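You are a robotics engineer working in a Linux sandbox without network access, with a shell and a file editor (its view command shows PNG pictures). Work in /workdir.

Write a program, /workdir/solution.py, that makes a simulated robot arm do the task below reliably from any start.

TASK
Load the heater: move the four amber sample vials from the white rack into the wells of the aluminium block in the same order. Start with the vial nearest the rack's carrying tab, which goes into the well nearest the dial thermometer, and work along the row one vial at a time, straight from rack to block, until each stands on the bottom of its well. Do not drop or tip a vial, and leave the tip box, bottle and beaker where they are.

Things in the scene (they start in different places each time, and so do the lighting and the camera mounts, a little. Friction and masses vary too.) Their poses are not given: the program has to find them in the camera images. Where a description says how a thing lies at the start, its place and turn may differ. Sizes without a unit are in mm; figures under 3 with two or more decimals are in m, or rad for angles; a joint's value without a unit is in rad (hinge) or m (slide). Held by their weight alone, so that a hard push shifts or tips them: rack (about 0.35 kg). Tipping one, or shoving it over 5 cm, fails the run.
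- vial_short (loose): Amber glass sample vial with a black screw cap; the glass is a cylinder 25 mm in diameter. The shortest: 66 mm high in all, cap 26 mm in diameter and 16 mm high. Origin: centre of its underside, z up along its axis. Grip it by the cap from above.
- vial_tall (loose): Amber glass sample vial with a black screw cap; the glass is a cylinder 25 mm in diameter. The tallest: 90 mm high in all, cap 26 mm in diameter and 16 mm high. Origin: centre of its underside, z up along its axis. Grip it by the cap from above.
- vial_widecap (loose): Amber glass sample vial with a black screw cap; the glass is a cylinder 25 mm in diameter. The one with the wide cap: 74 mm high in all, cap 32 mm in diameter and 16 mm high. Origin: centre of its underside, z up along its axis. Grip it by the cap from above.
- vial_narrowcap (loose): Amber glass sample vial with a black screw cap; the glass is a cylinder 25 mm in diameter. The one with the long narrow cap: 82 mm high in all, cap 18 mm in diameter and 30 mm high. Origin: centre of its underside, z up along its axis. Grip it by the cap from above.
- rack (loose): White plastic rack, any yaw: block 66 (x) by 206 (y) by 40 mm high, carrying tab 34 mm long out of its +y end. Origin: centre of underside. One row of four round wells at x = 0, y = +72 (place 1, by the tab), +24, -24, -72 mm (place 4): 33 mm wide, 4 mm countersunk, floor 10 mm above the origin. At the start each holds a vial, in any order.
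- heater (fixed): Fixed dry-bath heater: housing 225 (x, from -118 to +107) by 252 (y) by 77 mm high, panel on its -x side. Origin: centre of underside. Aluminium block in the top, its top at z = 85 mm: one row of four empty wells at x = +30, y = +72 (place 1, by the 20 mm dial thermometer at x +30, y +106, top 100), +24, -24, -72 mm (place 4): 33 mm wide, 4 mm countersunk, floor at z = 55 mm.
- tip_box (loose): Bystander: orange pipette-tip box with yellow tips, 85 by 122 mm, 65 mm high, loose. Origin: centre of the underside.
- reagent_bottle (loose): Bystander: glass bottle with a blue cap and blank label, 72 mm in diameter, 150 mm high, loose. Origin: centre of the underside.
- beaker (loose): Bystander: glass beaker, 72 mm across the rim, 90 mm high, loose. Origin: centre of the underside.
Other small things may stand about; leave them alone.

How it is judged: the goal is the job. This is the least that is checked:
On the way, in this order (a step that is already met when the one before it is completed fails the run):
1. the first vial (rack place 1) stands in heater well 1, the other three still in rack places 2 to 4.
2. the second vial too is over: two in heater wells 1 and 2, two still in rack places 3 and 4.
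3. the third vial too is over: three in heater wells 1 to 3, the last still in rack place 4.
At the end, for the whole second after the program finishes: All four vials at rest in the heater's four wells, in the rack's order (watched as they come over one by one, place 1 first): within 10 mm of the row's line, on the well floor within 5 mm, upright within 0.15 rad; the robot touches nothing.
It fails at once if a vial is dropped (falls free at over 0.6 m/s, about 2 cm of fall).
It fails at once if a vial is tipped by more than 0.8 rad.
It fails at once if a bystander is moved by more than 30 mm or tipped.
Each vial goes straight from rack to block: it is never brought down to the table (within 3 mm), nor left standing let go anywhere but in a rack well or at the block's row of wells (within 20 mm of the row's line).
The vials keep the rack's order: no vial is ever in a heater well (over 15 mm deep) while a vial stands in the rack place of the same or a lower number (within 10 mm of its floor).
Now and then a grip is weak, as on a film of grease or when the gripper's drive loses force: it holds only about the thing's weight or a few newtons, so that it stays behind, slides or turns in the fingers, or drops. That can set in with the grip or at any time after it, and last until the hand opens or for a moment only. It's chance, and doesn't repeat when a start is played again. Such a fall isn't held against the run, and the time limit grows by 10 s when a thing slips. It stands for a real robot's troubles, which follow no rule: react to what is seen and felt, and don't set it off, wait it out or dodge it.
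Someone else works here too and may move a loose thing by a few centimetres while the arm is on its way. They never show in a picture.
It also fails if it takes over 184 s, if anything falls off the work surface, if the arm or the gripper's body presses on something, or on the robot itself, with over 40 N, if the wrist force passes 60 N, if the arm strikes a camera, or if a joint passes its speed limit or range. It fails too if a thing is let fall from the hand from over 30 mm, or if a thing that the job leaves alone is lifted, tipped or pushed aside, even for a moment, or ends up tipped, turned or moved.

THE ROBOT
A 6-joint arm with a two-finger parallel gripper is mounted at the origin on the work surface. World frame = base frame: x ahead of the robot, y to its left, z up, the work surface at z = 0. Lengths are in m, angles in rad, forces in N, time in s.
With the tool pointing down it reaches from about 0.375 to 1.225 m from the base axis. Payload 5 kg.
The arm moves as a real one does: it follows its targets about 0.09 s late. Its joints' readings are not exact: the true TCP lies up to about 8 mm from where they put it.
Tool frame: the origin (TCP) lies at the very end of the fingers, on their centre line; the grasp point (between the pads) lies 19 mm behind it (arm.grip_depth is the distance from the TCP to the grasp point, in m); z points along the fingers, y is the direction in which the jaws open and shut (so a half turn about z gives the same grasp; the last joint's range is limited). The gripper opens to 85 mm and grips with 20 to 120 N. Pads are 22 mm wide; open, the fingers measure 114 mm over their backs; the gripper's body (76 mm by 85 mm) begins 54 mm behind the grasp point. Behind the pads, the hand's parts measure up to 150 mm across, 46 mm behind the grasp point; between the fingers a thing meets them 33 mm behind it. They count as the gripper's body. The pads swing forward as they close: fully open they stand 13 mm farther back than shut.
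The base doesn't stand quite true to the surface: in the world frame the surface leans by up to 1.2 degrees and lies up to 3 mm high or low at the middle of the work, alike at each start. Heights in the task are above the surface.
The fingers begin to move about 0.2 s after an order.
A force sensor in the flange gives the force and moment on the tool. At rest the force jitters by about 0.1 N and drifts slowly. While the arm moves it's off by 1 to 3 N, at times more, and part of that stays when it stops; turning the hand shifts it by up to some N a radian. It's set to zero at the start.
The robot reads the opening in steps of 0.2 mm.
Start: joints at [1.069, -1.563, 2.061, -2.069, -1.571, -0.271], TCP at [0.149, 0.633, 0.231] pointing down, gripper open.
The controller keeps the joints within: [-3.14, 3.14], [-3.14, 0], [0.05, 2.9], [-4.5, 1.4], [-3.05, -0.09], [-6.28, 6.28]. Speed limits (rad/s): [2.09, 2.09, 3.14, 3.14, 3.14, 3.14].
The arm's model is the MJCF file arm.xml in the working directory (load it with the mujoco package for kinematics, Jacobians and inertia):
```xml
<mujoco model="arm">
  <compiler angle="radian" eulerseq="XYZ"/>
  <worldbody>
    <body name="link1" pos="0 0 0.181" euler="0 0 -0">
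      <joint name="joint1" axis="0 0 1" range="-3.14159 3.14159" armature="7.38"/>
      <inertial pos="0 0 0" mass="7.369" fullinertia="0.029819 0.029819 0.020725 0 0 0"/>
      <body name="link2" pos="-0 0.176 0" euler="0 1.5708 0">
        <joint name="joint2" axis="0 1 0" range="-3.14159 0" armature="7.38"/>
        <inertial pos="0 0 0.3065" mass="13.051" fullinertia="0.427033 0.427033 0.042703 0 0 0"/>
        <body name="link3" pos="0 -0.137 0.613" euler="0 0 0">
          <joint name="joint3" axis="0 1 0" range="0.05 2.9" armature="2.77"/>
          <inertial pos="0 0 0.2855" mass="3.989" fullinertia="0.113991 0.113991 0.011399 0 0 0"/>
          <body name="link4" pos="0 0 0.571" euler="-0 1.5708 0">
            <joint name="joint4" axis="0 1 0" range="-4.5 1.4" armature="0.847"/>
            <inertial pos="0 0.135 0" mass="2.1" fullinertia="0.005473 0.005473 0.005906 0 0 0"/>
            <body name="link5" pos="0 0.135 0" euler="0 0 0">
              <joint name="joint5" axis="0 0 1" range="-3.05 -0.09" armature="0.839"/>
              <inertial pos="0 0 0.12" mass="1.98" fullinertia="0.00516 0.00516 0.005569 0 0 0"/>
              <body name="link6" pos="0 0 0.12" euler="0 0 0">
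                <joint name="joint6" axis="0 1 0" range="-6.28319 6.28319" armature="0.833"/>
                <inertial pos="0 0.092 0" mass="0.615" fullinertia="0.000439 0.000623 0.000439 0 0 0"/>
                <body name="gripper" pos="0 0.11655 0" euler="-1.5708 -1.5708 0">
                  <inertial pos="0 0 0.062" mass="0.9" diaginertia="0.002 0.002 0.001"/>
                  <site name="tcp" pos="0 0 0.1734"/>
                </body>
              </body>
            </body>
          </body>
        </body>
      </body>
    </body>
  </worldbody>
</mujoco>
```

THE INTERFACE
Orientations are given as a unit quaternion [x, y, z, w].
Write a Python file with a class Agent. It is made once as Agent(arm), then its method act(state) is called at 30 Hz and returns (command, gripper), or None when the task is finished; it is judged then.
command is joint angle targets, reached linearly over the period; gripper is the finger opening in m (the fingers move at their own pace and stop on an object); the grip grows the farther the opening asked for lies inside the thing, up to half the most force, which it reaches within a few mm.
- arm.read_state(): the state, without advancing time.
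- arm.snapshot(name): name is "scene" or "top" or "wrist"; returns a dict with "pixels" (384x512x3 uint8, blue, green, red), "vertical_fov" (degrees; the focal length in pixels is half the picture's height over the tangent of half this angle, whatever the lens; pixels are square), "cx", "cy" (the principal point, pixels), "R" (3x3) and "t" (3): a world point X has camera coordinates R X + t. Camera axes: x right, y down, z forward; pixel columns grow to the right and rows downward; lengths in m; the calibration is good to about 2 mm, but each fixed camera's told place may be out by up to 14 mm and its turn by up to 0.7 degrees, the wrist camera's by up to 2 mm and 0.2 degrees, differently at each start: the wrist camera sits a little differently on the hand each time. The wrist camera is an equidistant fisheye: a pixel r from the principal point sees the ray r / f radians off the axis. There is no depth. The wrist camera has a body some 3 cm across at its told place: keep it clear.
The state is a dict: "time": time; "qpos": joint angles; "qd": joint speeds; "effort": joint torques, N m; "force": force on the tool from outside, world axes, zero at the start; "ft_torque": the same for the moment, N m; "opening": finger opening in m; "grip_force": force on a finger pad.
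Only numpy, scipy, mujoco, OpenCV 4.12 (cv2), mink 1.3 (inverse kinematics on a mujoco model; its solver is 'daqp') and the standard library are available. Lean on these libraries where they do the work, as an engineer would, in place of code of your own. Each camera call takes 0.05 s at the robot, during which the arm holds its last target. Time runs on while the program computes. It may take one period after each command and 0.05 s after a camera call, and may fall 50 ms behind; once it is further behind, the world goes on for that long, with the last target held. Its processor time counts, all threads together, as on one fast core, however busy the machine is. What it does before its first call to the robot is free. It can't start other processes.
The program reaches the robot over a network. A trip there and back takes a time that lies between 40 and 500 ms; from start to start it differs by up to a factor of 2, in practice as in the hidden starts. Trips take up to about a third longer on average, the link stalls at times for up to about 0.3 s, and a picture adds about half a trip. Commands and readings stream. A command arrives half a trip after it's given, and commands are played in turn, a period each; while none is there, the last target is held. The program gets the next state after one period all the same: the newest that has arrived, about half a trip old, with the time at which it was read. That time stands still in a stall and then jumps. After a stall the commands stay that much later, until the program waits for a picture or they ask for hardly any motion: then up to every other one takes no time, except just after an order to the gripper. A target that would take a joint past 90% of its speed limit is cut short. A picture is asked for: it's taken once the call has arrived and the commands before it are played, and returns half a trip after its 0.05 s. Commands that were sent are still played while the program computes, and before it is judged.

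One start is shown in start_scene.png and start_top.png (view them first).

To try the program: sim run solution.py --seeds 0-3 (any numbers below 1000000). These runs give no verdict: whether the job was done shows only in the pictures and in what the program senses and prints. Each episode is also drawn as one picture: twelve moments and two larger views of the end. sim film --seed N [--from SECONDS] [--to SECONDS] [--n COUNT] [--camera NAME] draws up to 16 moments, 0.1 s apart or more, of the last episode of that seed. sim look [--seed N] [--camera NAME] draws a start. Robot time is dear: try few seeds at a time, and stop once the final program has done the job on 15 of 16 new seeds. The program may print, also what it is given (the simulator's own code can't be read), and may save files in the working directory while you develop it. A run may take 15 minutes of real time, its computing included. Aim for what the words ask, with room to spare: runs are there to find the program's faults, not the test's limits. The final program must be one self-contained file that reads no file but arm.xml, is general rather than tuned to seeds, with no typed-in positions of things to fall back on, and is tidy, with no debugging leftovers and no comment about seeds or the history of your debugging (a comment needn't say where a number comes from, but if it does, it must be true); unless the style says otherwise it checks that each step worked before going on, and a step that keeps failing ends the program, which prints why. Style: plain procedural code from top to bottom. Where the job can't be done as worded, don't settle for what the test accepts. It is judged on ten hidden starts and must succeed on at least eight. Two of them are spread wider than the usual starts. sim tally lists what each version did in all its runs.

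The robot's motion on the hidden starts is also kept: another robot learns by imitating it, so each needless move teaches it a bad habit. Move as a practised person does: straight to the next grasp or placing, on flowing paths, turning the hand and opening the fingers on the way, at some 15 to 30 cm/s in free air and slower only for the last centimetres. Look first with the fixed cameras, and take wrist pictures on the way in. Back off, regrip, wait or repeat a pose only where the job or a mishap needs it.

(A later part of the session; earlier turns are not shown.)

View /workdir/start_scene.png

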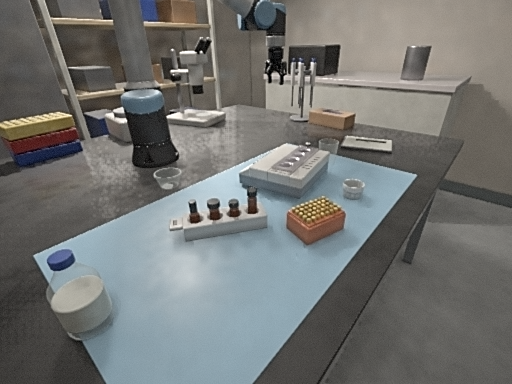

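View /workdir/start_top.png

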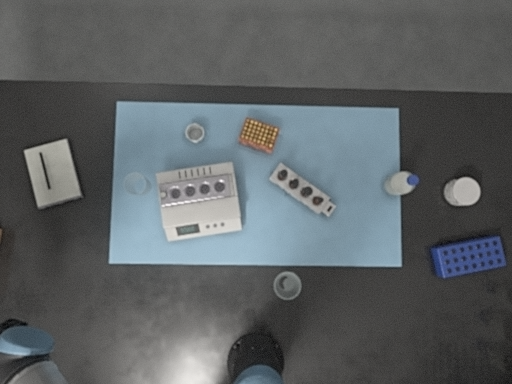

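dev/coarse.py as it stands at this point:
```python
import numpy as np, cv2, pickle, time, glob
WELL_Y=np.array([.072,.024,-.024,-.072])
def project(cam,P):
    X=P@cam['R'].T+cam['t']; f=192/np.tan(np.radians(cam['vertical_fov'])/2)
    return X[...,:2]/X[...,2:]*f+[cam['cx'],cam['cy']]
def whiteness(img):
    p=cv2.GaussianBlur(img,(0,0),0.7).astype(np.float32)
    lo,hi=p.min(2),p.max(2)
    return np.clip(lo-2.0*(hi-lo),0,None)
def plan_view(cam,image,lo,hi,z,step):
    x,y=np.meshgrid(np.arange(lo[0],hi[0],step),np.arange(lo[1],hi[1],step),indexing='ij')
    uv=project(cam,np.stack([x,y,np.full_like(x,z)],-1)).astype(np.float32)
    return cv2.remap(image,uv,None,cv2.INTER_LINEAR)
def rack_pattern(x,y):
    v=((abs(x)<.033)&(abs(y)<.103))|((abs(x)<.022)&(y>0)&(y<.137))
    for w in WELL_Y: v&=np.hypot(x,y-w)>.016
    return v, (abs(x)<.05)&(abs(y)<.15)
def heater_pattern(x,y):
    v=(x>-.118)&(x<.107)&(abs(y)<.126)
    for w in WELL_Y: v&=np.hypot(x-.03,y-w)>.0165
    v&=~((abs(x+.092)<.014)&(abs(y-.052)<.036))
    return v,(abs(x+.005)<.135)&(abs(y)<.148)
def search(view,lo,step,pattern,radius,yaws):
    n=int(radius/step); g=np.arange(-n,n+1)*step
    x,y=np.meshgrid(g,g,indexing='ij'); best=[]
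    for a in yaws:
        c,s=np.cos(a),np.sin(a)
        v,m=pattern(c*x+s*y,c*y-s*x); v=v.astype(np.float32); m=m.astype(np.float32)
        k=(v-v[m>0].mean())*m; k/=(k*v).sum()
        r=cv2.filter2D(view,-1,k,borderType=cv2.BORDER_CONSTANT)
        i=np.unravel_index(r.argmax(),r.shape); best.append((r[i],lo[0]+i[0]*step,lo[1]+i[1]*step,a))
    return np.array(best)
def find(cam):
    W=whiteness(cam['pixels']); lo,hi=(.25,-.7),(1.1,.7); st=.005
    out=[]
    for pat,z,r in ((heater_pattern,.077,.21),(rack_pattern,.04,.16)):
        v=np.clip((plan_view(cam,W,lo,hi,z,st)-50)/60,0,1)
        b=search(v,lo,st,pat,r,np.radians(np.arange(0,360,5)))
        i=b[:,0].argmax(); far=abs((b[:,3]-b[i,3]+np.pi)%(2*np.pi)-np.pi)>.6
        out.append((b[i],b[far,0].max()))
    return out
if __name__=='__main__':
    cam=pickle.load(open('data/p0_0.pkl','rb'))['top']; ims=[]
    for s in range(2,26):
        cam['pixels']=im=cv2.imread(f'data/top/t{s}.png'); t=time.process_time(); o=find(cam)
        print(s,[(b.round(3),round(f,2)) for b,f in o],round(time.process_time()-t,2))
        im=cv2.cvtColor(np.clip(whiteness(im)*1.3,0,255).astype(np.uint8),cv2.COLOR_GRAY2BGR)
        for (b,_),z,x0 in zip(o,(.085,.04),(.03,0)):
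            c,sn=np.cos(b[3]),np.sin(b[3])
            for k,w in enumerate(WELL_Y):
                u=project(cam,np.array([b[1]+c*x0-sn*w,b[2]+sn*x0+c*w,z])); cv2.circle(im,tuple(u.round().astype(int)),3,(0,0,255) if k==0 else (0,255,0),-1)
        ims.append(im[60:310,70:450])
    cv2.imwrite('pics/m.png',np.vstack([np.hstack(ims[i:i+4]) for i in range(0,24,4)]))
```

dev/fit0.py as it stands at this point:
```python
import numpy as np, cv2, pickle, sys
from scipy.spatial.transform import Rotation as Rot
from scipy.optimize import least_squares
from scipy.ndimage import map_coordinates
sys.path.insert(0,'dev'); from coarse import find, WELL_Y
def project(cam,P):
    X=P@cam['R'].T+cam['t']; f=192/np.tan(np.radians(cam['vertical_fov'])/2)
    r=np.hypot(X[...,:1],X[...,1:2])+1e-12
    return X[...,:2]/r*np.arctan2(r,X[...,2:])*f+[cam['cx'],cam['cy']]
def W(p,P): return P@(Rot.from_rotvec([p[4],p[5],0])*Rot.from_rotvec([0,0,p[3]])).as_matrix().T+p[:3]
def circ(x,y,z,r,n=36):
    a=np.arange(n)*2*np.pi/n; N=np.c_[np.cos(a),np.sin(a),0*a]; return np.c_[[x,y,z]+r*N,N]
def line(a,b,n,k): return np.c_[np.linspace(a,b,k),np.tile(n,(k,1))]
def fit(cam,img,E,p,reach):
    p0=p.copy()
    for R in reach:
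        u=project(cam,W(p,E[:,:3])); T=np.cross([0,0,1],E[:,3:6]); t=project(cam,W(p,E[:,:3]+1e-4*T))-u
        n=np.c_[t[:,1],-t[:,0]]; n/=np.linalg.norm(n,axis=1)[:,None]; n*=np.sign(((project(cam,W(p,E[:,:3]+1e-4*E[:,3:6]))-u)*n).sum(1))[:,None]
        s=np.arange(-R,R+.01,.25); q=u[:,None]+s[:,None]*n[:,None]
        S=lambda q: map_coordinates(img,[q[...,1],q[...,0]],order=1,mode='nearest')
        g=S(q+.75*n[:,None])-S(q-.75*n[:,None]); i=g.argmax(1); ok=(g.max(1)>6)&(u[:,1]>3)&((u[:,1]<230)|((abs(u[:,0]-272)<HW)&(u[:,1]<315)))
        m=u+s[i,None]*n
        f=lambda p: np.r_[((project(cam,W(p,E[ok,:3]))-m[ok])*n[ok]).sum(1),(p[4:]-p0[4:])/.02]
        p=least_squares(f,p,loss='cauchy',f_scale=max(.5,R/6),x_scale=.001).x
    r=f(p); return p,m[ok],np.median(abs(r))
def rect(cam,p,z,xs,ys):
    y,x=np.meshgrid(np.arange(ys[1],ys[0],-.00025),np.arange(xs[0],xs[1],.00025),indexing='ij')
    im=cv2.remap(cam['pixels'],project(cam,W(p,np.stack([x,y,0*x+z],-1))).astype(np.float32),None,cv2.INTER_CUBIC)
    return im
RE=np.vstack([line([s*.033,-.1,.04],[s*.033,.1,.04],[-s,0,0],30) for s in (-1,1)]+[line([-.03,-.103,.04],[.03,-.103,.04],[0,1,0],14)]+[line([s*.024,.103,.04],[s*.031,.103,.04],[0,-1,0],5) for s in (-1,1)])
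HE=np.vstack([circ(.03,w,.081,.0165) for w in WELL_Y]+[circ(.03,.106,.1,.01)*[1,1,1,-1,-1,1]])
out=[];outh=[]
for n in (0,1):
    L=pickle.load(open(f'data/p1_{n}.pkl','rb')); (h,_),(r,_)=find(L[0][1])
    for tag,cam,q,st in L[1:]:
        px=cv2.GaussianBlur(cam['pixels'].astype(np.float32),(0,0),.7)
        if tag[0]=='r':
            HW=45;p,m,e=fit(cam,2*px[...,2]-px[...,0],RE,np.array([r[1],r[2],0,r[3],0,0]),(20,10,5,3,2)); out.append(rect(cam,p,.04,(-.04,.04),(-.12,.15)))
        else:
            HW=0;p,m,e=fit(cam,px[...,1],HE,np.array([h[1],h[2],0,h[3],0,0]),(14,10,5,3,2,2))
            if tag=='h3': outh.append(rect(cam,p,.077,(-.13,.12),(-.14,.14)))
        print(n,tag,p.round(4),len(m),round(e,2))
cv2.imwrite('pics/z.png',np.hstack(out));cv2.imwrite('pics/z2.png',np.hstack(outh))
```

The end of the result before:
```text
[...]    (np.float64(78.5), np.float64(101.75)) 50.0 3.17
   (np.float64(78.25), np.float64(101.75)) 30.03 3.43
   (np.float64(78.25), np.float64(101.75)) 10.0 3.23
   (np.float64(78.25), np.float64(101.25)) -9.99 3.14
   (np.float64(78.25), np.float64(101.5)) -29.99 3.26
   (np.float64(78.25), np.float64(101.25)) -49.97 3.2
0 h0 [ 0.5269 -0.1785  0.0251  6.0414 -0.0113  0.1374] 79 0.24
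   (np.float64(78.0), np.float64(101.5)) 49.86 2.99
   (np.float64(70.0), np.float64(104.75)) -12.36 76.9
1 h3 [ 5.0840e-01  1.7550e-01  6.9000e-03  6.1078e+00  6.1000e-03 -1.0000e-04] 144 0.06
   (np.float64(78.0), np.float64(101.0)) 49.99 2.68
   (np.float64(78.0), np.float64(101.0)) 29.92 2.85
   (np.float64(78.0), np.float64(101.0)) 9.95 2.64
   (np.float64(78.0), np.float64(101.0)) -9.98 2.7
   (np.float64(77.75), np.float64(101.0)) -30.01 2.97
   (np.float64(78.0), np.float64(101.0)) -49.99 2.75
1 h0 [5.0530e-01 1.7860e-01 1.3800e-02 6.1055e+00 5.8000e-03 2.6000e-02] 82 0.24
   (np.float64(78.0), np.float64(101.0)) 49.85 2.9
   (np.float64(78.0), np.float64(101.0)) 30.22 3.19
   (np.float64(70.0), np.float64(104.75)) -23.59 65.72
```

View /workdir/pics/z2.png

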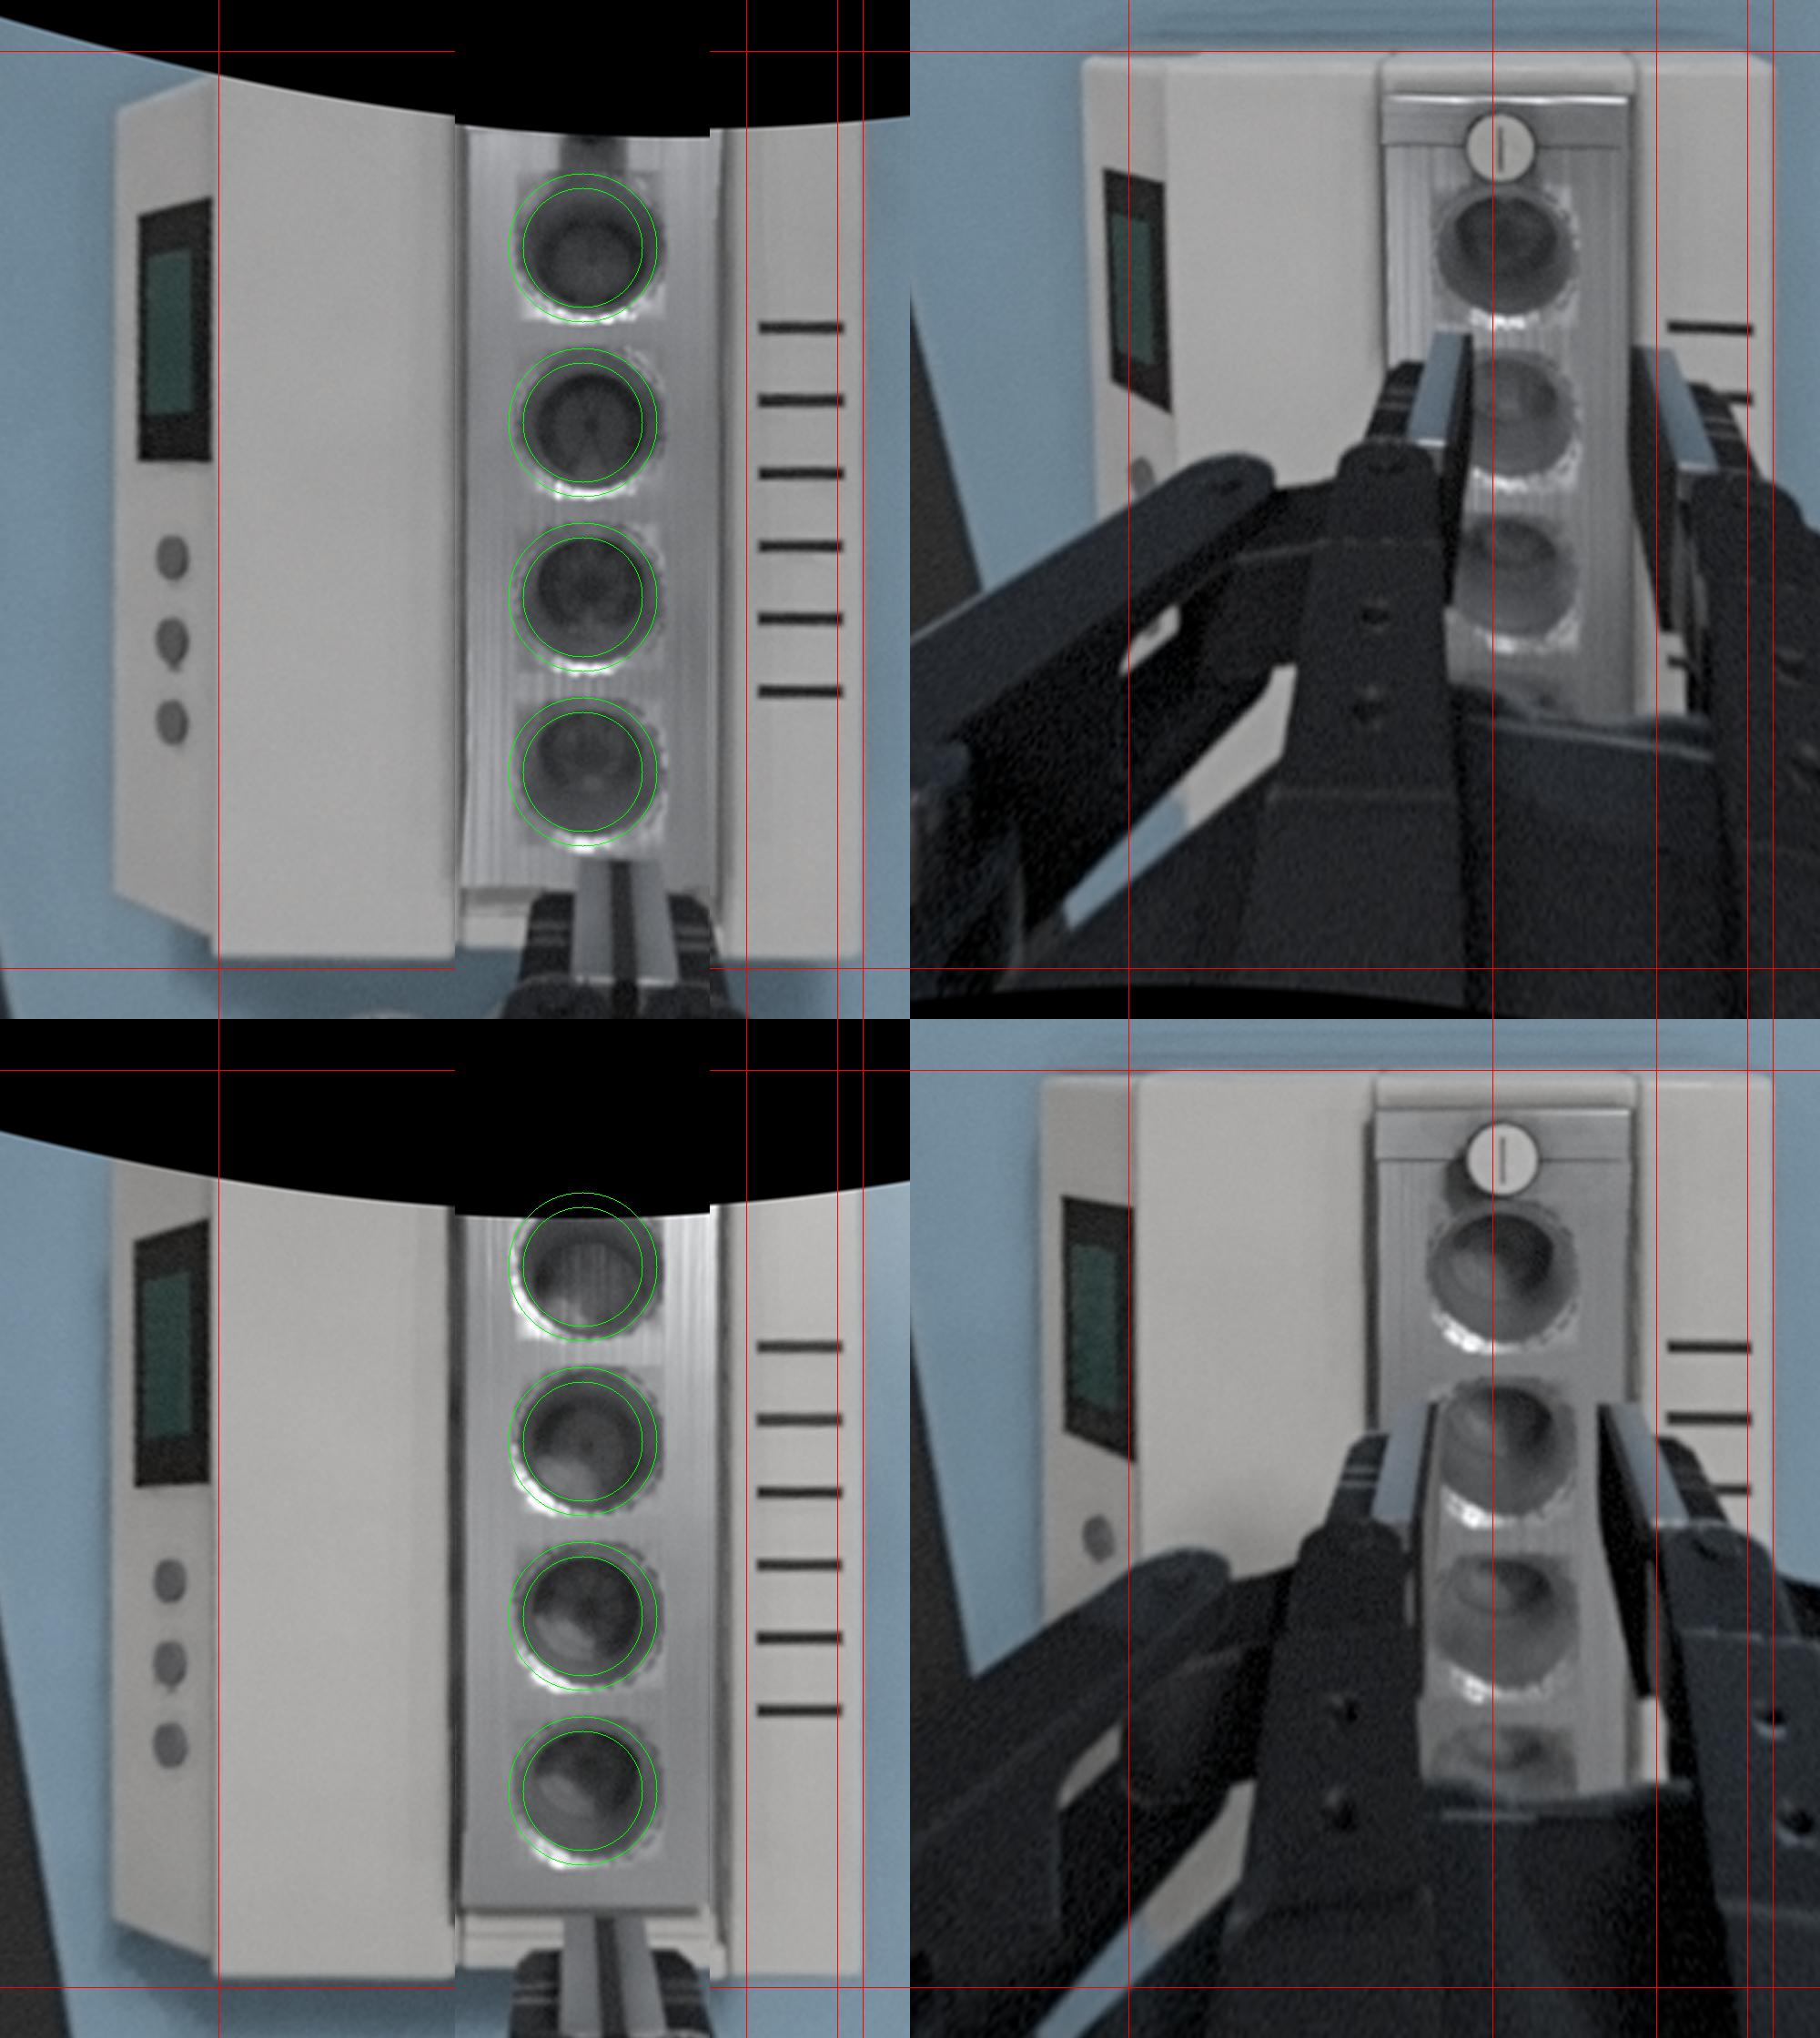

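```bash
cd /workdir; cat > solution.py <<'E'
"""Move the four vials from the rack into the heater's wells, in order."""
from collections import namedtuple
from types import SimpleNamespace

import cv2
import mujoco
import numpy as np
from numpy.lib.stride_tricks import sliding_window_view
from scipy.ndimage import map_coordinates, uniform_filter1d
from scipy.optimize import least_squares
from scipy.spatial.transform import Rotation

# ---------------------------------------------------------------- the things

Vial = namedtuple("Vial", "name height cap")
VIALS = [Vial("short", 0.066, 0.026), Vial("tall", 0.090, 0.026),
         Vial("wide-cap", 0.074, 0.032), Vial("narrow-cap", 0.082, 0.018)]
TALLEST = max(vial.height for vial in VIALS)
WELL_Y = (0.072, 0.024, -0.024, -0.072)
WELL_DEPTH = 0.030
RACK_WELLS = np.array([[0.0, y, 0.010] for y in WELL_Y])
HEATER_WELLS = np.array([[0.030, y, 0.055] for y in WELL_Y])

# ---------------------------------------------------------------- the motion

DT = 1 / 30
FREE_SPEED = 0.28
NEAR_SPEED = 0.07
ACCELERATION = 0.8
TURN_SPEED = 1.6
MIN_REACH = 0.43
GRIP_DEPTH = 0.024
OPEN = 0.052
SQUEEZE = 0.008
UP = np.array([0.0, 0.0, 1.0])

MODEL = mujoco.MjModel.from_xml_path("arm.xml")
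DATA = mujoco.MjData(MODEL)


class Failure(Exception):
    """A step that cannot be completed."""


def wrap(angle):
    return (angle + np.pi) % (2 * np.pi) - np.pi


def tool_pose(q):
    DATA.qpos[:] = q
    mujoco.mj_kinematics(MODEL, DATA)
    return DATA.site_xpos[0].copy(), DATA.site_xmat[0].reshape(3, 3).copy()


def pointing_down(yaw):
    c, s = np.cos(yaw), np.sin(yaw)
    return np.array([[c, s, 0.0], [s, -c, 0.0], [0.0, 0.0, -1.0]])


def solve_joints(q, position, rotation):
    jacobian = np.zeros((6, 6))
    for _ in range(3):
        p, r = tool_pose(q)
        mujoco.mj_comPos(MODEL, DATA)
        mujoco.mj_jacSite(MODEL, DATA, jacobian[:3], jacobian[3:], 0)
        error = np.r_[position - p, Rotation.from_matrix(rotation @ r.T).as_rotvec()]
        q = q + np.linalg.solve(jacobian, error)
    return q


def rounded_path(points, radii):
    """Points about 1 mm apart along a polyline whose corners are rounded off."""
    points = np.asarray(points)
    parts = [points[:1]]
    u = np.linspace(0, 1, 40)[:, None]
    for i, radius in enumerate(radii, 1):
        corner, ends = points[i], []
        for j in (i - 1, i + 1):
            leg = points[j] - corner
            share = 1.0 if j in (0, len(points) - 1) else 0.5
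            ends.append(corner + leg * min(share, radius[j > i] / (np.linalg.norm(leg) + 1e-9)))
        parts.append((1 - u) ** 2 * ends[0] + 2 * u * (1 - u) * corner + u ** 2 * ends[1])
    path = np.vstack(parts + [points[-1:]])
    s = np.r_[0, np.cumsum(np.linalg.norm(np.diff(path, axis=0), axis=1) + 1e-9)]
    even = np.linspace(0, s[-1], max(int(s[-1] / 0.001), 20))
    return np.column_stack([np.interp(even, s, c) for c in path.T]), even


def plan(start, yaw0, points, radii, yaw1, slow_start=0.0, slow_end=0.0, turn=(0.0, 0.0), end_speed=0.0):
    """One row (x, y, z, yaw) per period."""
    path, s = rounded_path([start, *points], radii)
    ds, length = s[1], s[-1]
    u = np.clip((s - turn[0]) / max(length - turn[0] - turn[1], 0.3 * length), 0, 1)
    u[-1] = 1.0
    yaw = yaw0 + (yaw1 - yaw0) * uniform_filter1d(u, max(len(u) // 12, 1), mode="nearest")
    yaw[0], yaw[-1] = yaw0, yaw1
    bend = np.linalg.norm(np.gradient(np.gradient(path, ds, axis=0), ds, axis=0), axis=1)
    v = np.minimum(np.sqrt(ACCELERATION / (bend + 1e-6)), TURN_SPEED / (abs(np.gradient(yaw, ds)) + 1e-6))
    v = np.minimum(v, np.where((s < slow_start) | (length - s < slow_end), NEAR_SPEED, FREE_SPEED))
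    v[0] = v[-1] = 0.0
    for order in (range(len(v)), range(len(v) - 1, -1, -1)):
        for i, j in zip(order, order[1:]):
            v[j] = min(v[j], np.sqrt(v[i] ** 2 + 2 * ACCELERATION * ds))
    t = np.r_[0, np.cumsum(2 * ds / (v[1:] + v[:-1]))]
    ticks = np.arange(-1, t[-1] / DT + 3) * DT
    rows = np.column_stack([np.interp(ticks, t, c) for c in (*path.T, yaw)])
    return uniform_filter1d(rows, 5, axis=0, mode="nearest")


def step(robot, row=None):
    """Command one period: the given row (x, y, z, yaw), or the last target again."""
    if row is not None:
        robot.position, robot.yaw = np.array(row[:3]), row[3]
        robot.q = solve_joints(robot.q, robot.position, pointing_down(robot.yaw))
    yield robot.q, robot.opening


def move(robot, points, radii=(), yaw=None, stop=None, **options):
    yaw = robot.yaw if yaw is None else yaw
    for row in plan(robot.position, robot.yaw, points, radii, yaw, **options):
        yield from step(robot, row)
        if stop and stop():
            return False
    return True


def wait(robot, seconds, until=None):
    for _ in range(round(seconds / DT)):
        if until and until():
            return True
        yield from step(robot)
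    return False


# ---------------------------------------------------------------- seeing

def project(camera, points):
    x = points @ camera["R"].T + camera["t"]
    focal = camera["pixels"].shape[0] / 2 / np.tan(np.radians(camera["vertical_fov"]) / 2)
    off_axis = np.hypot(x[..., :1], x[..., 1:2]) + 1e-12
    radius = np.arctan2(off_axis, x[..., 2:]) if camera["fisheye"] else off_axis / x[..., 2:]
    return x[..., :2] / off_axis * radius * focal + [camera["cx"], camera["cy"]]


def take_picture(robot, name):
    camera = dict(robot.arm.snapshot(name), fisheye=name == "wrist")
    camera["colour"] = cv2.GaussianBlur(camera["pixels"].astype(np.float32), (0, 0), 0.7)
    camera["white"] = 2 * camera["colour"][..., 2] - camera["colour"][..., 0]
    camera["eye"] = -camera["R"].T @ camera["t"]
    camera["hand"] = tool_pose(robot.q)
    camera["opening"] = robot.state["opening"]
    return camera


def in_view(camera, points):
    """Which points lie inside the picture and are not hidden by the hand."""
    pixels = project(camera, points)
    height, width = camera["pixels"].shape[:2]
    seen = np.all((pixels > 4) & (pixels < [width - 5, height - 5]), axis=-1)
    if camera["fisheye"]:
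        tcp, rotation = camera["hand"]
        eye, ray = (camera["eye"] - tcp) @ rotation, (points - camera["eye"]) @ rotation
        for face in (0.016, -0.012):
            hit = eye + ray * ((face - eye[0]) / np.minimum(ray[..., :1], -1e-9))
            beside = abs(hit[..., 1]) > camera["opening"] / 2 - 0.004
            seen &= ~(beside & (hit[..., 2] < 0.006)) & ~((face > 0) & (hit[..., 2] < -0.070))
    return seen


def sample(image, pixels):
    return map_coordinates(image, [pixels[..., 1], pixels[..., 0]], order=1, mode="nearest")


def to_world(pose, points):
    """Pose: x, y, z, yaw, and the lean about the world's x and y axes."""
    rotation = Rotation.from_rotvec([pose[4], pose[5], 0]) * Rotation.from_rotvec([0, 0, pose[3]])
    return points @ rotation.as_matrix().T + pose[:3]


def edge(a, b, z, count):
    """Rows (point, normal) along a level edge whose brighter side lies left of the way from a to b."""
    along = np.subtract(b, a) / np.linalg.norm(np.subtract(b, a))
    points = a + np.outer((np.arange(count) + 0.5) / count, np.subtract(b, a))
    return np.array([[x, y, z, -along[1], along[0], 0.0] for x, y in points])


def dark_patch(x0, x1, y0, y1, z, along_x, along_y):
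    return np.vstack([edge((x0, y0), (x0, y1), z, along_y), edge((x0, y1), (x1, y1), z, along_x),
                      edge((x1, y1), (x1, y0), z, along_y), edge((x1, y0), (x0, y0), z, along_x)])


def dark_disc(centre, radius, count):
    angles = np.arange(count) * 2 * np.pi / count
    normals = np.column_stack([np.cos(angles), np.sin(angles), np.zeros(count)])
    return np.hstack([centre + radius * normals, normals])


RACK_EDGES = np.vstack([
    edge((0.033, -0.101), (0.033, 0.101), 0.040, 28), edge((-0.033, 0.101), (-0.033, -0.101), 0.040, 28),
    edge((-0.031, -0.103), (0.031, -0.103), 0.040, 14),
    edge((0.032, 0.103), (0.023, 0.103), 0.040, 3), edge((-0.023, 0.103), (-0.032, 0.103), 0.040, 3),
    edge((0.022, 0.110), (0.022, 0.134), 0.032, 4), edge((-0.022, 0.134), (-0.022, 0.110), 0.032, 4),
    edge((0.019, 0.1365), (-0.019, 0.1365), 0.032, 6), dark_patch(-0.011, 0.011, 0.116, 0.126, 0.032, 4, 2)])
HEATER_OUTLINE = np.vstack([
    edge((0.106, -0.120), (0.106, 0.120), 0.077, 24),
    edge((-0.068, -0.124), (-0.012, -0.124), 0.077, 8), edge((0.072, -0.124), (0.102, -0.124), 0.077, 4),
    edge((-0.012, 0.124), (-0.068, 0.124), 0.077, 8), edge((0.102, 0.124), (0.072, 0.124), 0.077, 4)])
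HEATER_VENTS = np.vstack([dark_patch(0.077, 0.100, y - 0.0015, y + 0.0015, 0.077, 4, 1)
                          for y in np.linspace(-0.05, 0.05, 6)])
HEATER_EDGES = np.vstack([HEATER_OUTLINE, HEATER_VENTS])
HEATER_WELL_EDGES = np.vstack([dark_disc([0.03, y, 0.081], 0.017, 12) for y in WELL_Y])
RACK_FROM_AFAR = np.vstack([RACK_EDGES] + [dark_disc([0, y, 0.04], 0.016, 8) for y in WELL_Y])
HEATER_FROM_AFAR = np.vstack([HEATER_OUTLINE, HEATER_WELL_EDGES, edge((-0.11, 0.12), (-0.11, -0.12), 0.077, 16),
                              dark_patch(-0.103, -0.073, 0.016, 0.086, 0.077, 3, 6)])


def search(camera, edges, centre, spans, yaws, cell):
    """Try every place on a grid round centre and every yaw; return the best pose and its score (0..1)."""
    margin = int(np.hypot(edges[:, 0], edges[:, 1]).max() / cell) + 2
    half = np.round(np.array(spans) / cell).astype(int)
    axes = [c + cell * np.arange(-n - margin, n + margin + 1) for c, n in zip(centre, half)]
    grid = np.stack(np.meshgrid(*axes, [centre[2] + np.median(edges[:, 2])], indexing="ij"), -1)[:, :, 0]
    view = cv2.remap(camera["white"], project(camera, grid).astype(np.float32), None, cv2.INTER_LINEAR)
    slope = np.array(np.gradient(cv2.GaussianBlur(view, (0, 0), 0.6)))
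    slope *= in_view(camera, grid) / (np.hypot(*slope) + 12)
    windows = sliding_window_view(slope, tuple(2 * half + 1), axis=(1, 2))
    best_score, best_pose = -1.0, None
    for yaw in yaws:
        c, s = np.cos(yaw), np.sin(yaw)
        turn = np.array([[c, s], [-s, c]])
        i, j = (np.round(edges[:, :2] @ turn / cell).astype(int) + margin).T
        scores = np.tensordot((edges[:, 3:5] @ turn).T.astype(np.float32), windows[:, i, j], 2) / len(edges)
        if scores.max() > best_score:
            shift = (np.array(np.unravel_index(scores.argmax(), scores.shape)) - half) * cell
            best_score, best_pose = scores.max(), np.r_[centre[:2] + shift, centre[2], yaw, 0.0, 0.0]
    return best_pose, best_score


def image_normals(camera, points, outward):
    """Pixels of points on level edges, and the edges' unit normals in the picture."""
    pixels = project(camera, points)
    tangent = project(camera, points + 1e-4 * np.cross(UP, outward)) - pixels
    normals = np.stack([-tangent[..., 1], tangent[..., 0]], -1)
    return pixels, normals / np.linalg.norm(normals, axis=-1, keepdims=True)


def refine(camera, edges, pose, sigma):
    """Fit a pose to the picture's edges; return it and the number of edge points that agree."""
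    prior = pose
    for reach in (5.0, 3.0, 1.5):
        points = to_world(pose, edges[:, :3])
        pixels, normals = image_normals(camera, points, to_world(pose, edges[:, 3:]) - pose[:3])
        offsets = np.arange(-reach, reach + 0.01, 0.25)
        line = pixels[:, None] + offsets[:, None] * normals[:, None]
        rise = (sample(camera["white"], line + 0.75 * normals[:, None])
                - sample(camera["white"], line - 0.75 * normals[:, None]))
        peak = rise.argmax(1)
        good = in_view(camera, points) & (rise.max(1) > 8) & (peak > 0) & (peak < len(offsets) - 1)
        found = (pixels + offsets[peak, None] * normals)[good]

        def misfit(p):
            across = np.sum((project(camera, to_world(p, edges[good, :3])) - found) * normals[good], axis=1)
            return np.r_[across, 0.5 * (p - prior) / sigma]

        pose = least_squares(misfit, pose, loss="soft_l1", f_scale=0.5, x_scale=0.001, max_nfev=10).x
    return pose, int(np.sum(abs(misfit(pose)[:-6]) < 0.8))


FIRST_SIGHT = np.array([0.02, 0.02, 0.01, 0.1, 0.004, 0.004])
SEEN_BEFORE = np.array([0.001, 0.001, 0.001, 0.003, 0.003, 0.003])


def survey(robot):
    """Rough poses of the rack and the heater from the top camera."""
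    camera = take_picture(robot, "top")
    poses = []
    for name, edges in (("rack", RACK_FROM_AFAR), ("heater", HEATER_FROM_AFAR)):
        pose, score = search(camera, edges, np.array([0.62, 0.0, 0.0]), (0.32, 0.55),
                             np.radians(np.arange(0, 360, 6)), 0.008)
        yaws = pose[3] + np.radians(np.arange(-8, 9, 2))
        pose, score = search(camera, edges, pose[:3], (0.04, 0.04), np.r_[yaws, yaws + np.pi], 0.003)
        print(name, pose.round(3), round(score, 2))
        poses.append(pose)
    return poses


def see_rack(camera, rack):
    pose, score = search(camera, RACK_EDGES, rack[:3], (0.06, 0.06), rack[3] + np.radians(np.arange(-24, 25, 2)), 0.002)
    pose, agree = refine(camera, RACK_EDGES, np.r_[pose[:4], rack[4:]], FIRST_SIGHT)
    print("rack", pose.round(4), round(score, 2), agree)
    return pose


def see_heater(camera, heater, first):
    score = 0
    if first:
        heater, score = search(camera, np.vstack([HEATER_EDGES, HEATER_WELL_EDGES]), heater[:3], (0.036, 0.036),
                               heater[3] + np.radians(np.arange(-6, 6.1, 1)), 0.0015)
    pose, agree = refine(camera, HEATER_EDGES, heater, FIRST_SIGHT if first else SEEN_BEFORE)
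    print("heater", pose.round(4), round(score, 2), agree)
    return pose


def find_cap(camera, top, vial, span=0.006):
    """The best match for the vial's cap top near the given centre: (score, centre)."""
    ring = dark_disc(np.zeros(3), vial.cap / 2, 32)
    grey = camera["colour"][..., 1]
    for cell, count in ((0.0007, round(span / 0.0007)), (0.0002, 3)):
        shifts = cell * np.arange(-count, count + 1)
        centres = top + np.stack(np.meshgrid(shifts, shifts, [0.0]), -1).reshape(-1, 3)
        _, normals = image_normals(camera, top + ring[:, :3], ring[:, 3:])
        rim = project(camera, centres[:, None] + ring[:, :3])
        contrast = abs(sample(grey, rim + normals) - sample(grey, rim - normals))
        face = sample(grey, project(camera, centres[:, None] + np.vstack([0.8 * ring[:, :3], 0.4 * ring[::4, :3]])))
        scores = np.mean(contrast / (contrast + 10), axis=1) - face.std(axis=1) / 40
        top = centres[scores.argmax()]
    return scores.max(), top


# ---------------------------------------------------------------- the job

def nearest(yaw, reference, period=2 * np.pi):
    return reference + (yaw - reference + period / 2) % period - period / 2


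def travel(robot, target, yaw, height, rise=0.0, **options):
    """Up to the given height, across and down to target, in one flowing move."""
    start = robot.position
    height = max(height, start[2] + rise, target[2])
    points = [np.r_[start[:2], height], np.r_[target[:2], height], target]
    radii = [(max(height - start[2] - rise, 0.0), 0.08), (0.08, height - target[2])]
    middle = (points[0] + points[1]) / 2
    if np.hypot(*middle[:2]) < MIN_REACH and np.linalg.norm(points[1] - points[0]) > 0.4:
        middle[:2] *= (MIN_REACH + 0.03) / np.hypot(*middle[:2])
        points.insert(1, middle)
        radii.insert(1, (0.3, 0.3))
    return (yield from move(robot, points, radii, yaw, turn=(rise, 0.0), **options))


def load_heater(robot):
    robot.q = robot.state["qpos"].copy()
    robot.position, rotation = tool_pose(robot.q)
    robot.yaw = np.arctan2(rotation[1, 0], rotation[0, 0])
    robot.opening = OPEN
    rack, heater = survey(robot)
    heater_yaw = wrap(heater[3] - np.pi / 2)
    remaining = list(VIALS)
    for k in range(4):
        rack_yaw = nearest(rack[3] + np.pi / 2, heater_yaw, np.pi)
        hover = to_world(rack, RACK_WELLS[k]) + (TALLEST + 0.035) * UP
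        yield from travel(robot, hover, rack_yaw, 0.20 if k else 0.23, rise=0.035 if k else 0)
        camera = take_picture(robot, "wrist")
        rack = see_rack(camera, rack)
        floor = to_world(rack, RACK_WELLS[k])
        matches = [(*find_cap(camera, to_world(rack, RACK_WELLS[k] + v.height * UP), v), v) for v in remaining]
        score, top, vial = max(matches, key=lambda m: m[0])
        print(k, vial.name, [(m[2].name, round(m[0], 2)) for m in matches], (top - floor).round(4))
        remaining.remove(vial)
        grasp = top - GRIP_DEPTH * UP
        rack_yaw = nearest(rack[3] + np.pi / 2, robot.yaw, np.pi)
        yield from move(robot, [np.r_[grasp[:2], top[2] + 0.015], grasp], [(0.02, 0.012)], rack_yaw, slow_end=0.025, turn=(0, 0.03))
        robot.opening = vial.cap - SQUEEZE
        yield from wait(robot, 2.0, lambda: robot.state["grip_force"] > 15)
        print("grip", robot.state["opening"], robot.state["grip_force"])
        below = vial.height - GRIP_DEPTH
        hover = to_world(heater, HEATER_WELLS[k]) + (below + WELL_DEPTH + 0.035) * UP
        yield from travel(robot, hover, heater_yaw, below + 0.18, rise=0.1, slow_start=0.02)
        camera = take_picture(robot, "wrist")
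        heater = see_heater(camera, heater, k == 0)
        heater_yaw = nearest(heater[3] - np.pi / 2, robot.yaw)
        seat = to_world(heater, HEATER_WELLS[k]) + below * UP
        yield from move(robot, [seat + (WELL_DEPTH + 0.015) * UP, seat + 0.003 * UP], [(0.02, 0.01)], heater_yaw, slow_end=0.035, turn=(0, 0.035))
        base = robot.state["force"][2]
        while robot.position[2] > seat[2] - 0.005 and robot.state["force"][2] - base < 4:
            yield from step(robot, np.r_[robot.position - 0.008 * DT * UP, robot.yaw])
        print("seat", robot.state["time"], (tool_pose(robot.state["qpos"])[0] - seat).round(4), (robot.position - seat).round(4), robot.state["force"].round(1))
        robot.opening = OPEN
        yield from wait(robot, 2.0, lambda: robot.state["opening"] > vial.cap + 0.004)
    yield from move(robot, [robot.position + 0.07 * UP])
    take_picture(robot, "wrist")


class Agent:
    def __init__(self, arm):
        self.robot = SimpleNamespace(arm=arm)
        self.steps = load_heater(self.robot)

    def act(self, state):
        self.robot.state = state
        try:
            return next(self.steps, None)
        except Failure as reason:
            print("Stopped:", reason)
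            return None
E
cat > dev/tail.py <<'E'

import pickle as _pk, os as _os
_LOG={'pics':[],'st':[]}
_tp=take_picture
def take_picture(robot,name):
    c=_tp(robot,name); _LOG['pics'].append(({k:v for k,v in c.items() if k not in('colour','white')},robot.state['time'],len(_LOG['st']))); return c
_A=Agent
class Agent(_A):
    def act(self,state):
        try: r=_A.act(self,state)
        except Exception:
            import traceback; print(traceback.format_exc()); r=None
        _LOG['st'].append((state,r))
        if r is None:
            n=len([f for f in _os.listdir('data') if f.startswith('r_')]); _pk.dump(_LOG,open(f'data/r_{n}.pkl','wb')); print('LOG',n)
        return r
E
cat > dev/run.sh <<'E'
cd /workdir; cat solution.py $2 dev/tail.py > dev/rec.py; sim run dev/rec.py --seeds $1
E
cat > dev/t1.py <<'E'
import sys,pickle,time; sys.path.insert(0,'.')
from solution import *
cam=pickle.load(open('data/p0_0.pkl','rb'))['top']
for s in range(2,26):
    cam['pixels']=cv2.imread(f'data/top/t{s}.png'); t=time.process_time()
    rb=SimpleNamespace(arm=SimpleNamespace(snapshot=lambda n:cam),q=np.zeros(6),state={'opening':.05})
    survey(rb); print(s,time.process_time()-t)
for n in (0,1):
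    L=pickle.load(open(f'data/p1_{n}.pkl','rb'))
    for tag,cam,q,st in L:
        rb.q=q; rb.state=st; t=time.process_time()
        if tag=='top': rack,heater=survey(rb); continue
        c=take_picture(rb,'wrist')
        if tag[0]=='r':
            rack=see_rack(c,rack); k=int(tag[1]); print(time.process_time()-t)
            for v in VIALS:
                tp=to_world(rack,RACK_WELLS[k]+v.height*UP); sc,top=find_cap(c,tp,v); print('   ',v.name,round(sc,2),(top-tp).round(4))
        else: see_heater(c,heater,True)
        print(tag,time.process_time()-t)
E
OMP_NUM_THREADS=1 OPENBLAS_NUM_THREADS=1 python dev/t1.py
```

```text
rack [0.479 0.213 0.    3.665 0.    0.   ] 0.65
heater [ 0.521 -0.152  0.     6.039  0.     0.   ] 0.63
2 0.5086271140000002
rack [ 0.484 -0.2    0.     0.489  0.     0.   ] 0.62
heater [0.521 0.173 0.    6.074 0.    0.   ] 0.63
3 0.29072471300000013
rack [0.636 0.163 0.    3.595 0.    0.   ] 0.61
heater [ 0.511 -0.187  0.     6.074  0.     0.   ] 0.64
4 0.2720263380000001
rack [ 0.503 -0.171  0.     4.922  0.     0.   ] 0.62
heater [0.548 0.227 0.    6.074 0.    0.   ] 0.6
5 0.3153593749999999
rack [0.572 0.28  0.    5.48  0.    0.   ] 0.57
heater [ 0.535 -0.16   0.     6.178  0.     0.   ] 0.58
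6 0.3245205219999998
rack [ 0.556 -0.272  0.     4.503  0.     0.   ] 0.6
heater [0.54  0.211 0.    0.14  0.    0.   ] 0.55
7 0.31319657099999976
rack [0.527 0.307 0.    1.78  0.    0.   ] 0.61
heater [ 0.532 -0.168  0.     6.178  0.     0.   ] 0.65
8 0.30342820700000006
rack [ 0.559 -0.125  0.     1.745  0.     0.   ] 0.63
heater [0.54  0.194 0.    0.244 0.    0.   ] 0.62
9 0.3067460259999999
rack [0.567 0.219 0.    4.014 0.    0.   ] 0.59
heater [ 0.532 -0.179  0.     0.14   0.     0.   ] 0.63
10 0.4608301899999998
rack [0.545 0.152 0.    3.316 0.    0.   ] 0.66
heater [ 0.495 -0.163  0.     6.109  0.     0.   ] 0.67
11 0.31246844600000045
rack [ 0.532 -0.128  0.     4.259  0.     0.   ] 0.65
heater [0.511 0.235 0.    6.074 0.    0.   ] 0.6
12 0.3148483459999998
rack [ 0.527 -0.093  0.     4.782  0.     0.   ] 0.62
heater [0.551 0.221 0.    6.039 0.    0.   ] 0.6
13 0.31099462899999963
rack [ 0.58  -0.12   0.     2.199  0.     0.   ] 0.63
heater [0.567 0.205 0.    0.07  0.    0.   ] 0.54
14 0.3151048990000005
rack [0.441 0.277 0.    3.386 0.    0.   ] 0.6
heater [ 0.529 -0.205  0.     6.178  0.     0.   ] 0.58
15 0.3072167659999998
rack [ 0.524 -0.149  0.     5.341  0.     0.   ] 0.64
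heater [0.513 0.187 0.    0.175 0.    0.   ] 0.61
16 0.3392598600000003
rack [0.585 0.187 0.    5.411 0.    0.   ] 0.61
heater [ 0.5   -0.195  0.     0.     0.     0.   ] 0.6
17 0.3723942290000002
rack [ 0.607 -0.253  0.     3.63   0.     0.   ] 0.61
heater [0.543 0.203 0.    0.    0.    0.   ] 0.61
18 0.4495628209999998
rack [ 0.553 -0.165  0.     3.491  0.     0.   ] 0.61
heater [0.513 0.237 0.    0.    0.    0.   ] 0.58
19 0.4033810329999996
rack [ 0.556 -0.136  0.     0.105  0.     0.   ] 0.62
heater [0.521 0.216 0.    0.244 0.    0.   ] 0.6
20 0.2874602150000003
rack [0.609 0.173 0.    3.7   0.    0.   ] 0.57
heater [ 0.519 -0.133  0.     6.109  0.     0.   ] 0.55
21 0.2827947369999997
rack [ 0.511 -0.232  0.     0.942  0.     0.   ] 0.56
heater [0.519 0.181 0.    0.175 0.    0.   ] 0.52
22 0.380477288999999
rack [0.625 0.179 0.    3.805 0.    0.   ] 0.65
heater [ 0.537 -0.155  0.     6.109  0.     0.   ] 0.62
23 0.2928286919999987
rack [ 0.465 -0.227  0.     0.     0.     0.   ] 0.6
heater [0.513 0.184 0.    6.039 0.    0.   ] 0.6
24 0.3360673839999997
rack [0.607 0.131 0.    5.48  0.    0.   ] 0.61
heater [ 0.513 -0.187  0.     0.175  0.     0.   ] 0.6
25 0.3530319980000005
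rack [0.489 0.189 0.    3.735 0.    0.   ] 0.64
heater [ 0.545 -0.176  0.     6.074  0.     0.   ] 0.56
rack [4.8210e-01 1.8450e-01 4.4000e-03 3.7119e+00 5.0000e-04 6.0000e-04] 0.57 76
0.06702463600000108
    short 0.4 [-0.0005  0.0037  0.    ]
    tall 0.53 [ 0.003  -0.0042  0.    ]
    wide-cap 0.68 [-0.0009 -0.0014  0.    ]
    narrow-cap 0.33 [0.0028 0.0035 0.    ]
r0hi 0.08424379000000037
rack [4.8200e-01 1.8460e-01 4.7000e-03 3.7117e+00 3.0000e-04 7.0000e-04] 0.49 60
0.05170530899999903
    short 0.32 [-0.003  -0.0039  0.    ]
    tall 0.42 [ 0.0033 -0.004   0.    ]
    wide-cap 0.62 [-0.0005 -0.0009  0.    ]
    narrow-cap 0.3 [0.0056 0.0019 0.    ]
r0 0.06833551699999951
rack [4.8070e-01 1.8630e-01 5.6000e-03 3.7141e+00 1.1000e-03 8.0000e-04] 0.44 60
0.045676750000000155
    short 0.53 [-0.0069  0.0046  0.    ]
    tall 0.68 [ 0.0007 -0.0028  0.    ]
    wide-cap 0.32 [-0.0026  0.0003  0.    ]
    narrow-cap 0.38 [-0.0018  0.0039  0.    ]
r3 0.06322164700000066
heater [ 5.4000e-01 -1.7820e-01 -1.0000e-04  6.0517e+00 -4.0000e-04 -0.0000e+00] 0.13 18
h0 0.06277916900000058
heater [ 5.3870e-01 -1.8410e-01  1.3000e-03  6.0543e+00  3.0000e-04  4.0000e-04] 0.5 78
h3 0.04097259200000103
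rack [ 0.484 -0.208  0.     0.524  0.     0.   ] 0.63
heater [0.505 0.168 0.    6.109 0.    0.   ] 0.6
rack [ 4.828e-01 -2.021e-01  2.400e-03  5.095e-01 -4.000e-04 -1.000e-03] 0.61 79
0.03838121999999977
    short 0.63 [-0.0016 -0.0023  0.    ]
    tall 0.5 [-0.0054  0.0033  0.    ]
    wide-cap 0.23 [-0.0038  0.0054  0.    ]
    narrow-cap 0.45 [-0.0011  0.0008  0.    ]
r0hi 0.05197669700000063
rack [ 0.4828 -0.202   0.0019  0.5099  0.0008 -0.0009] 0.54 65
0.034185646999999264
    short 0.66 [-0.0014 -0.0019  0.    ]
    tall 0.28 [-0.0065  0.0053  0.    ]
    wide-cap 0.07 [-0.0047  0.0065  0.    ]
    narrow-cap 0.42 [-0.0033  0.      0.    ]
r0 0.047203180000000344
rack [ 4.834e-01 -2.028e-01  5.000e-04  5.093e-01 -3.000e-04 -1.500e-03] 0.44 60
0.035871027000000666
    short 0.38 [ 0.0058 -0.0047  0.    ]
    tall 0.52 [-0.0019  0.0044  0.    ]
    wide-cap 0.68 [0.0016 0.0003 0.    ]
    narrow-cap 0.32 [0.0054 0.0052 0.    ]
r3 0.04879872999999968
heater [ 5.0650e-01  1.8040e-01  1.7800e-02  6.1074e+00 -2.0000e-04  2.0000e-04] 0.14 22
h0 0.032341506999999936
heater [ 5.0940e-01  1.7500e-01  6.7000e-03  6.1066e+00  3.0000e-04 -4.0000e-04] 0.43 77
h3 0.032758434999999864
```

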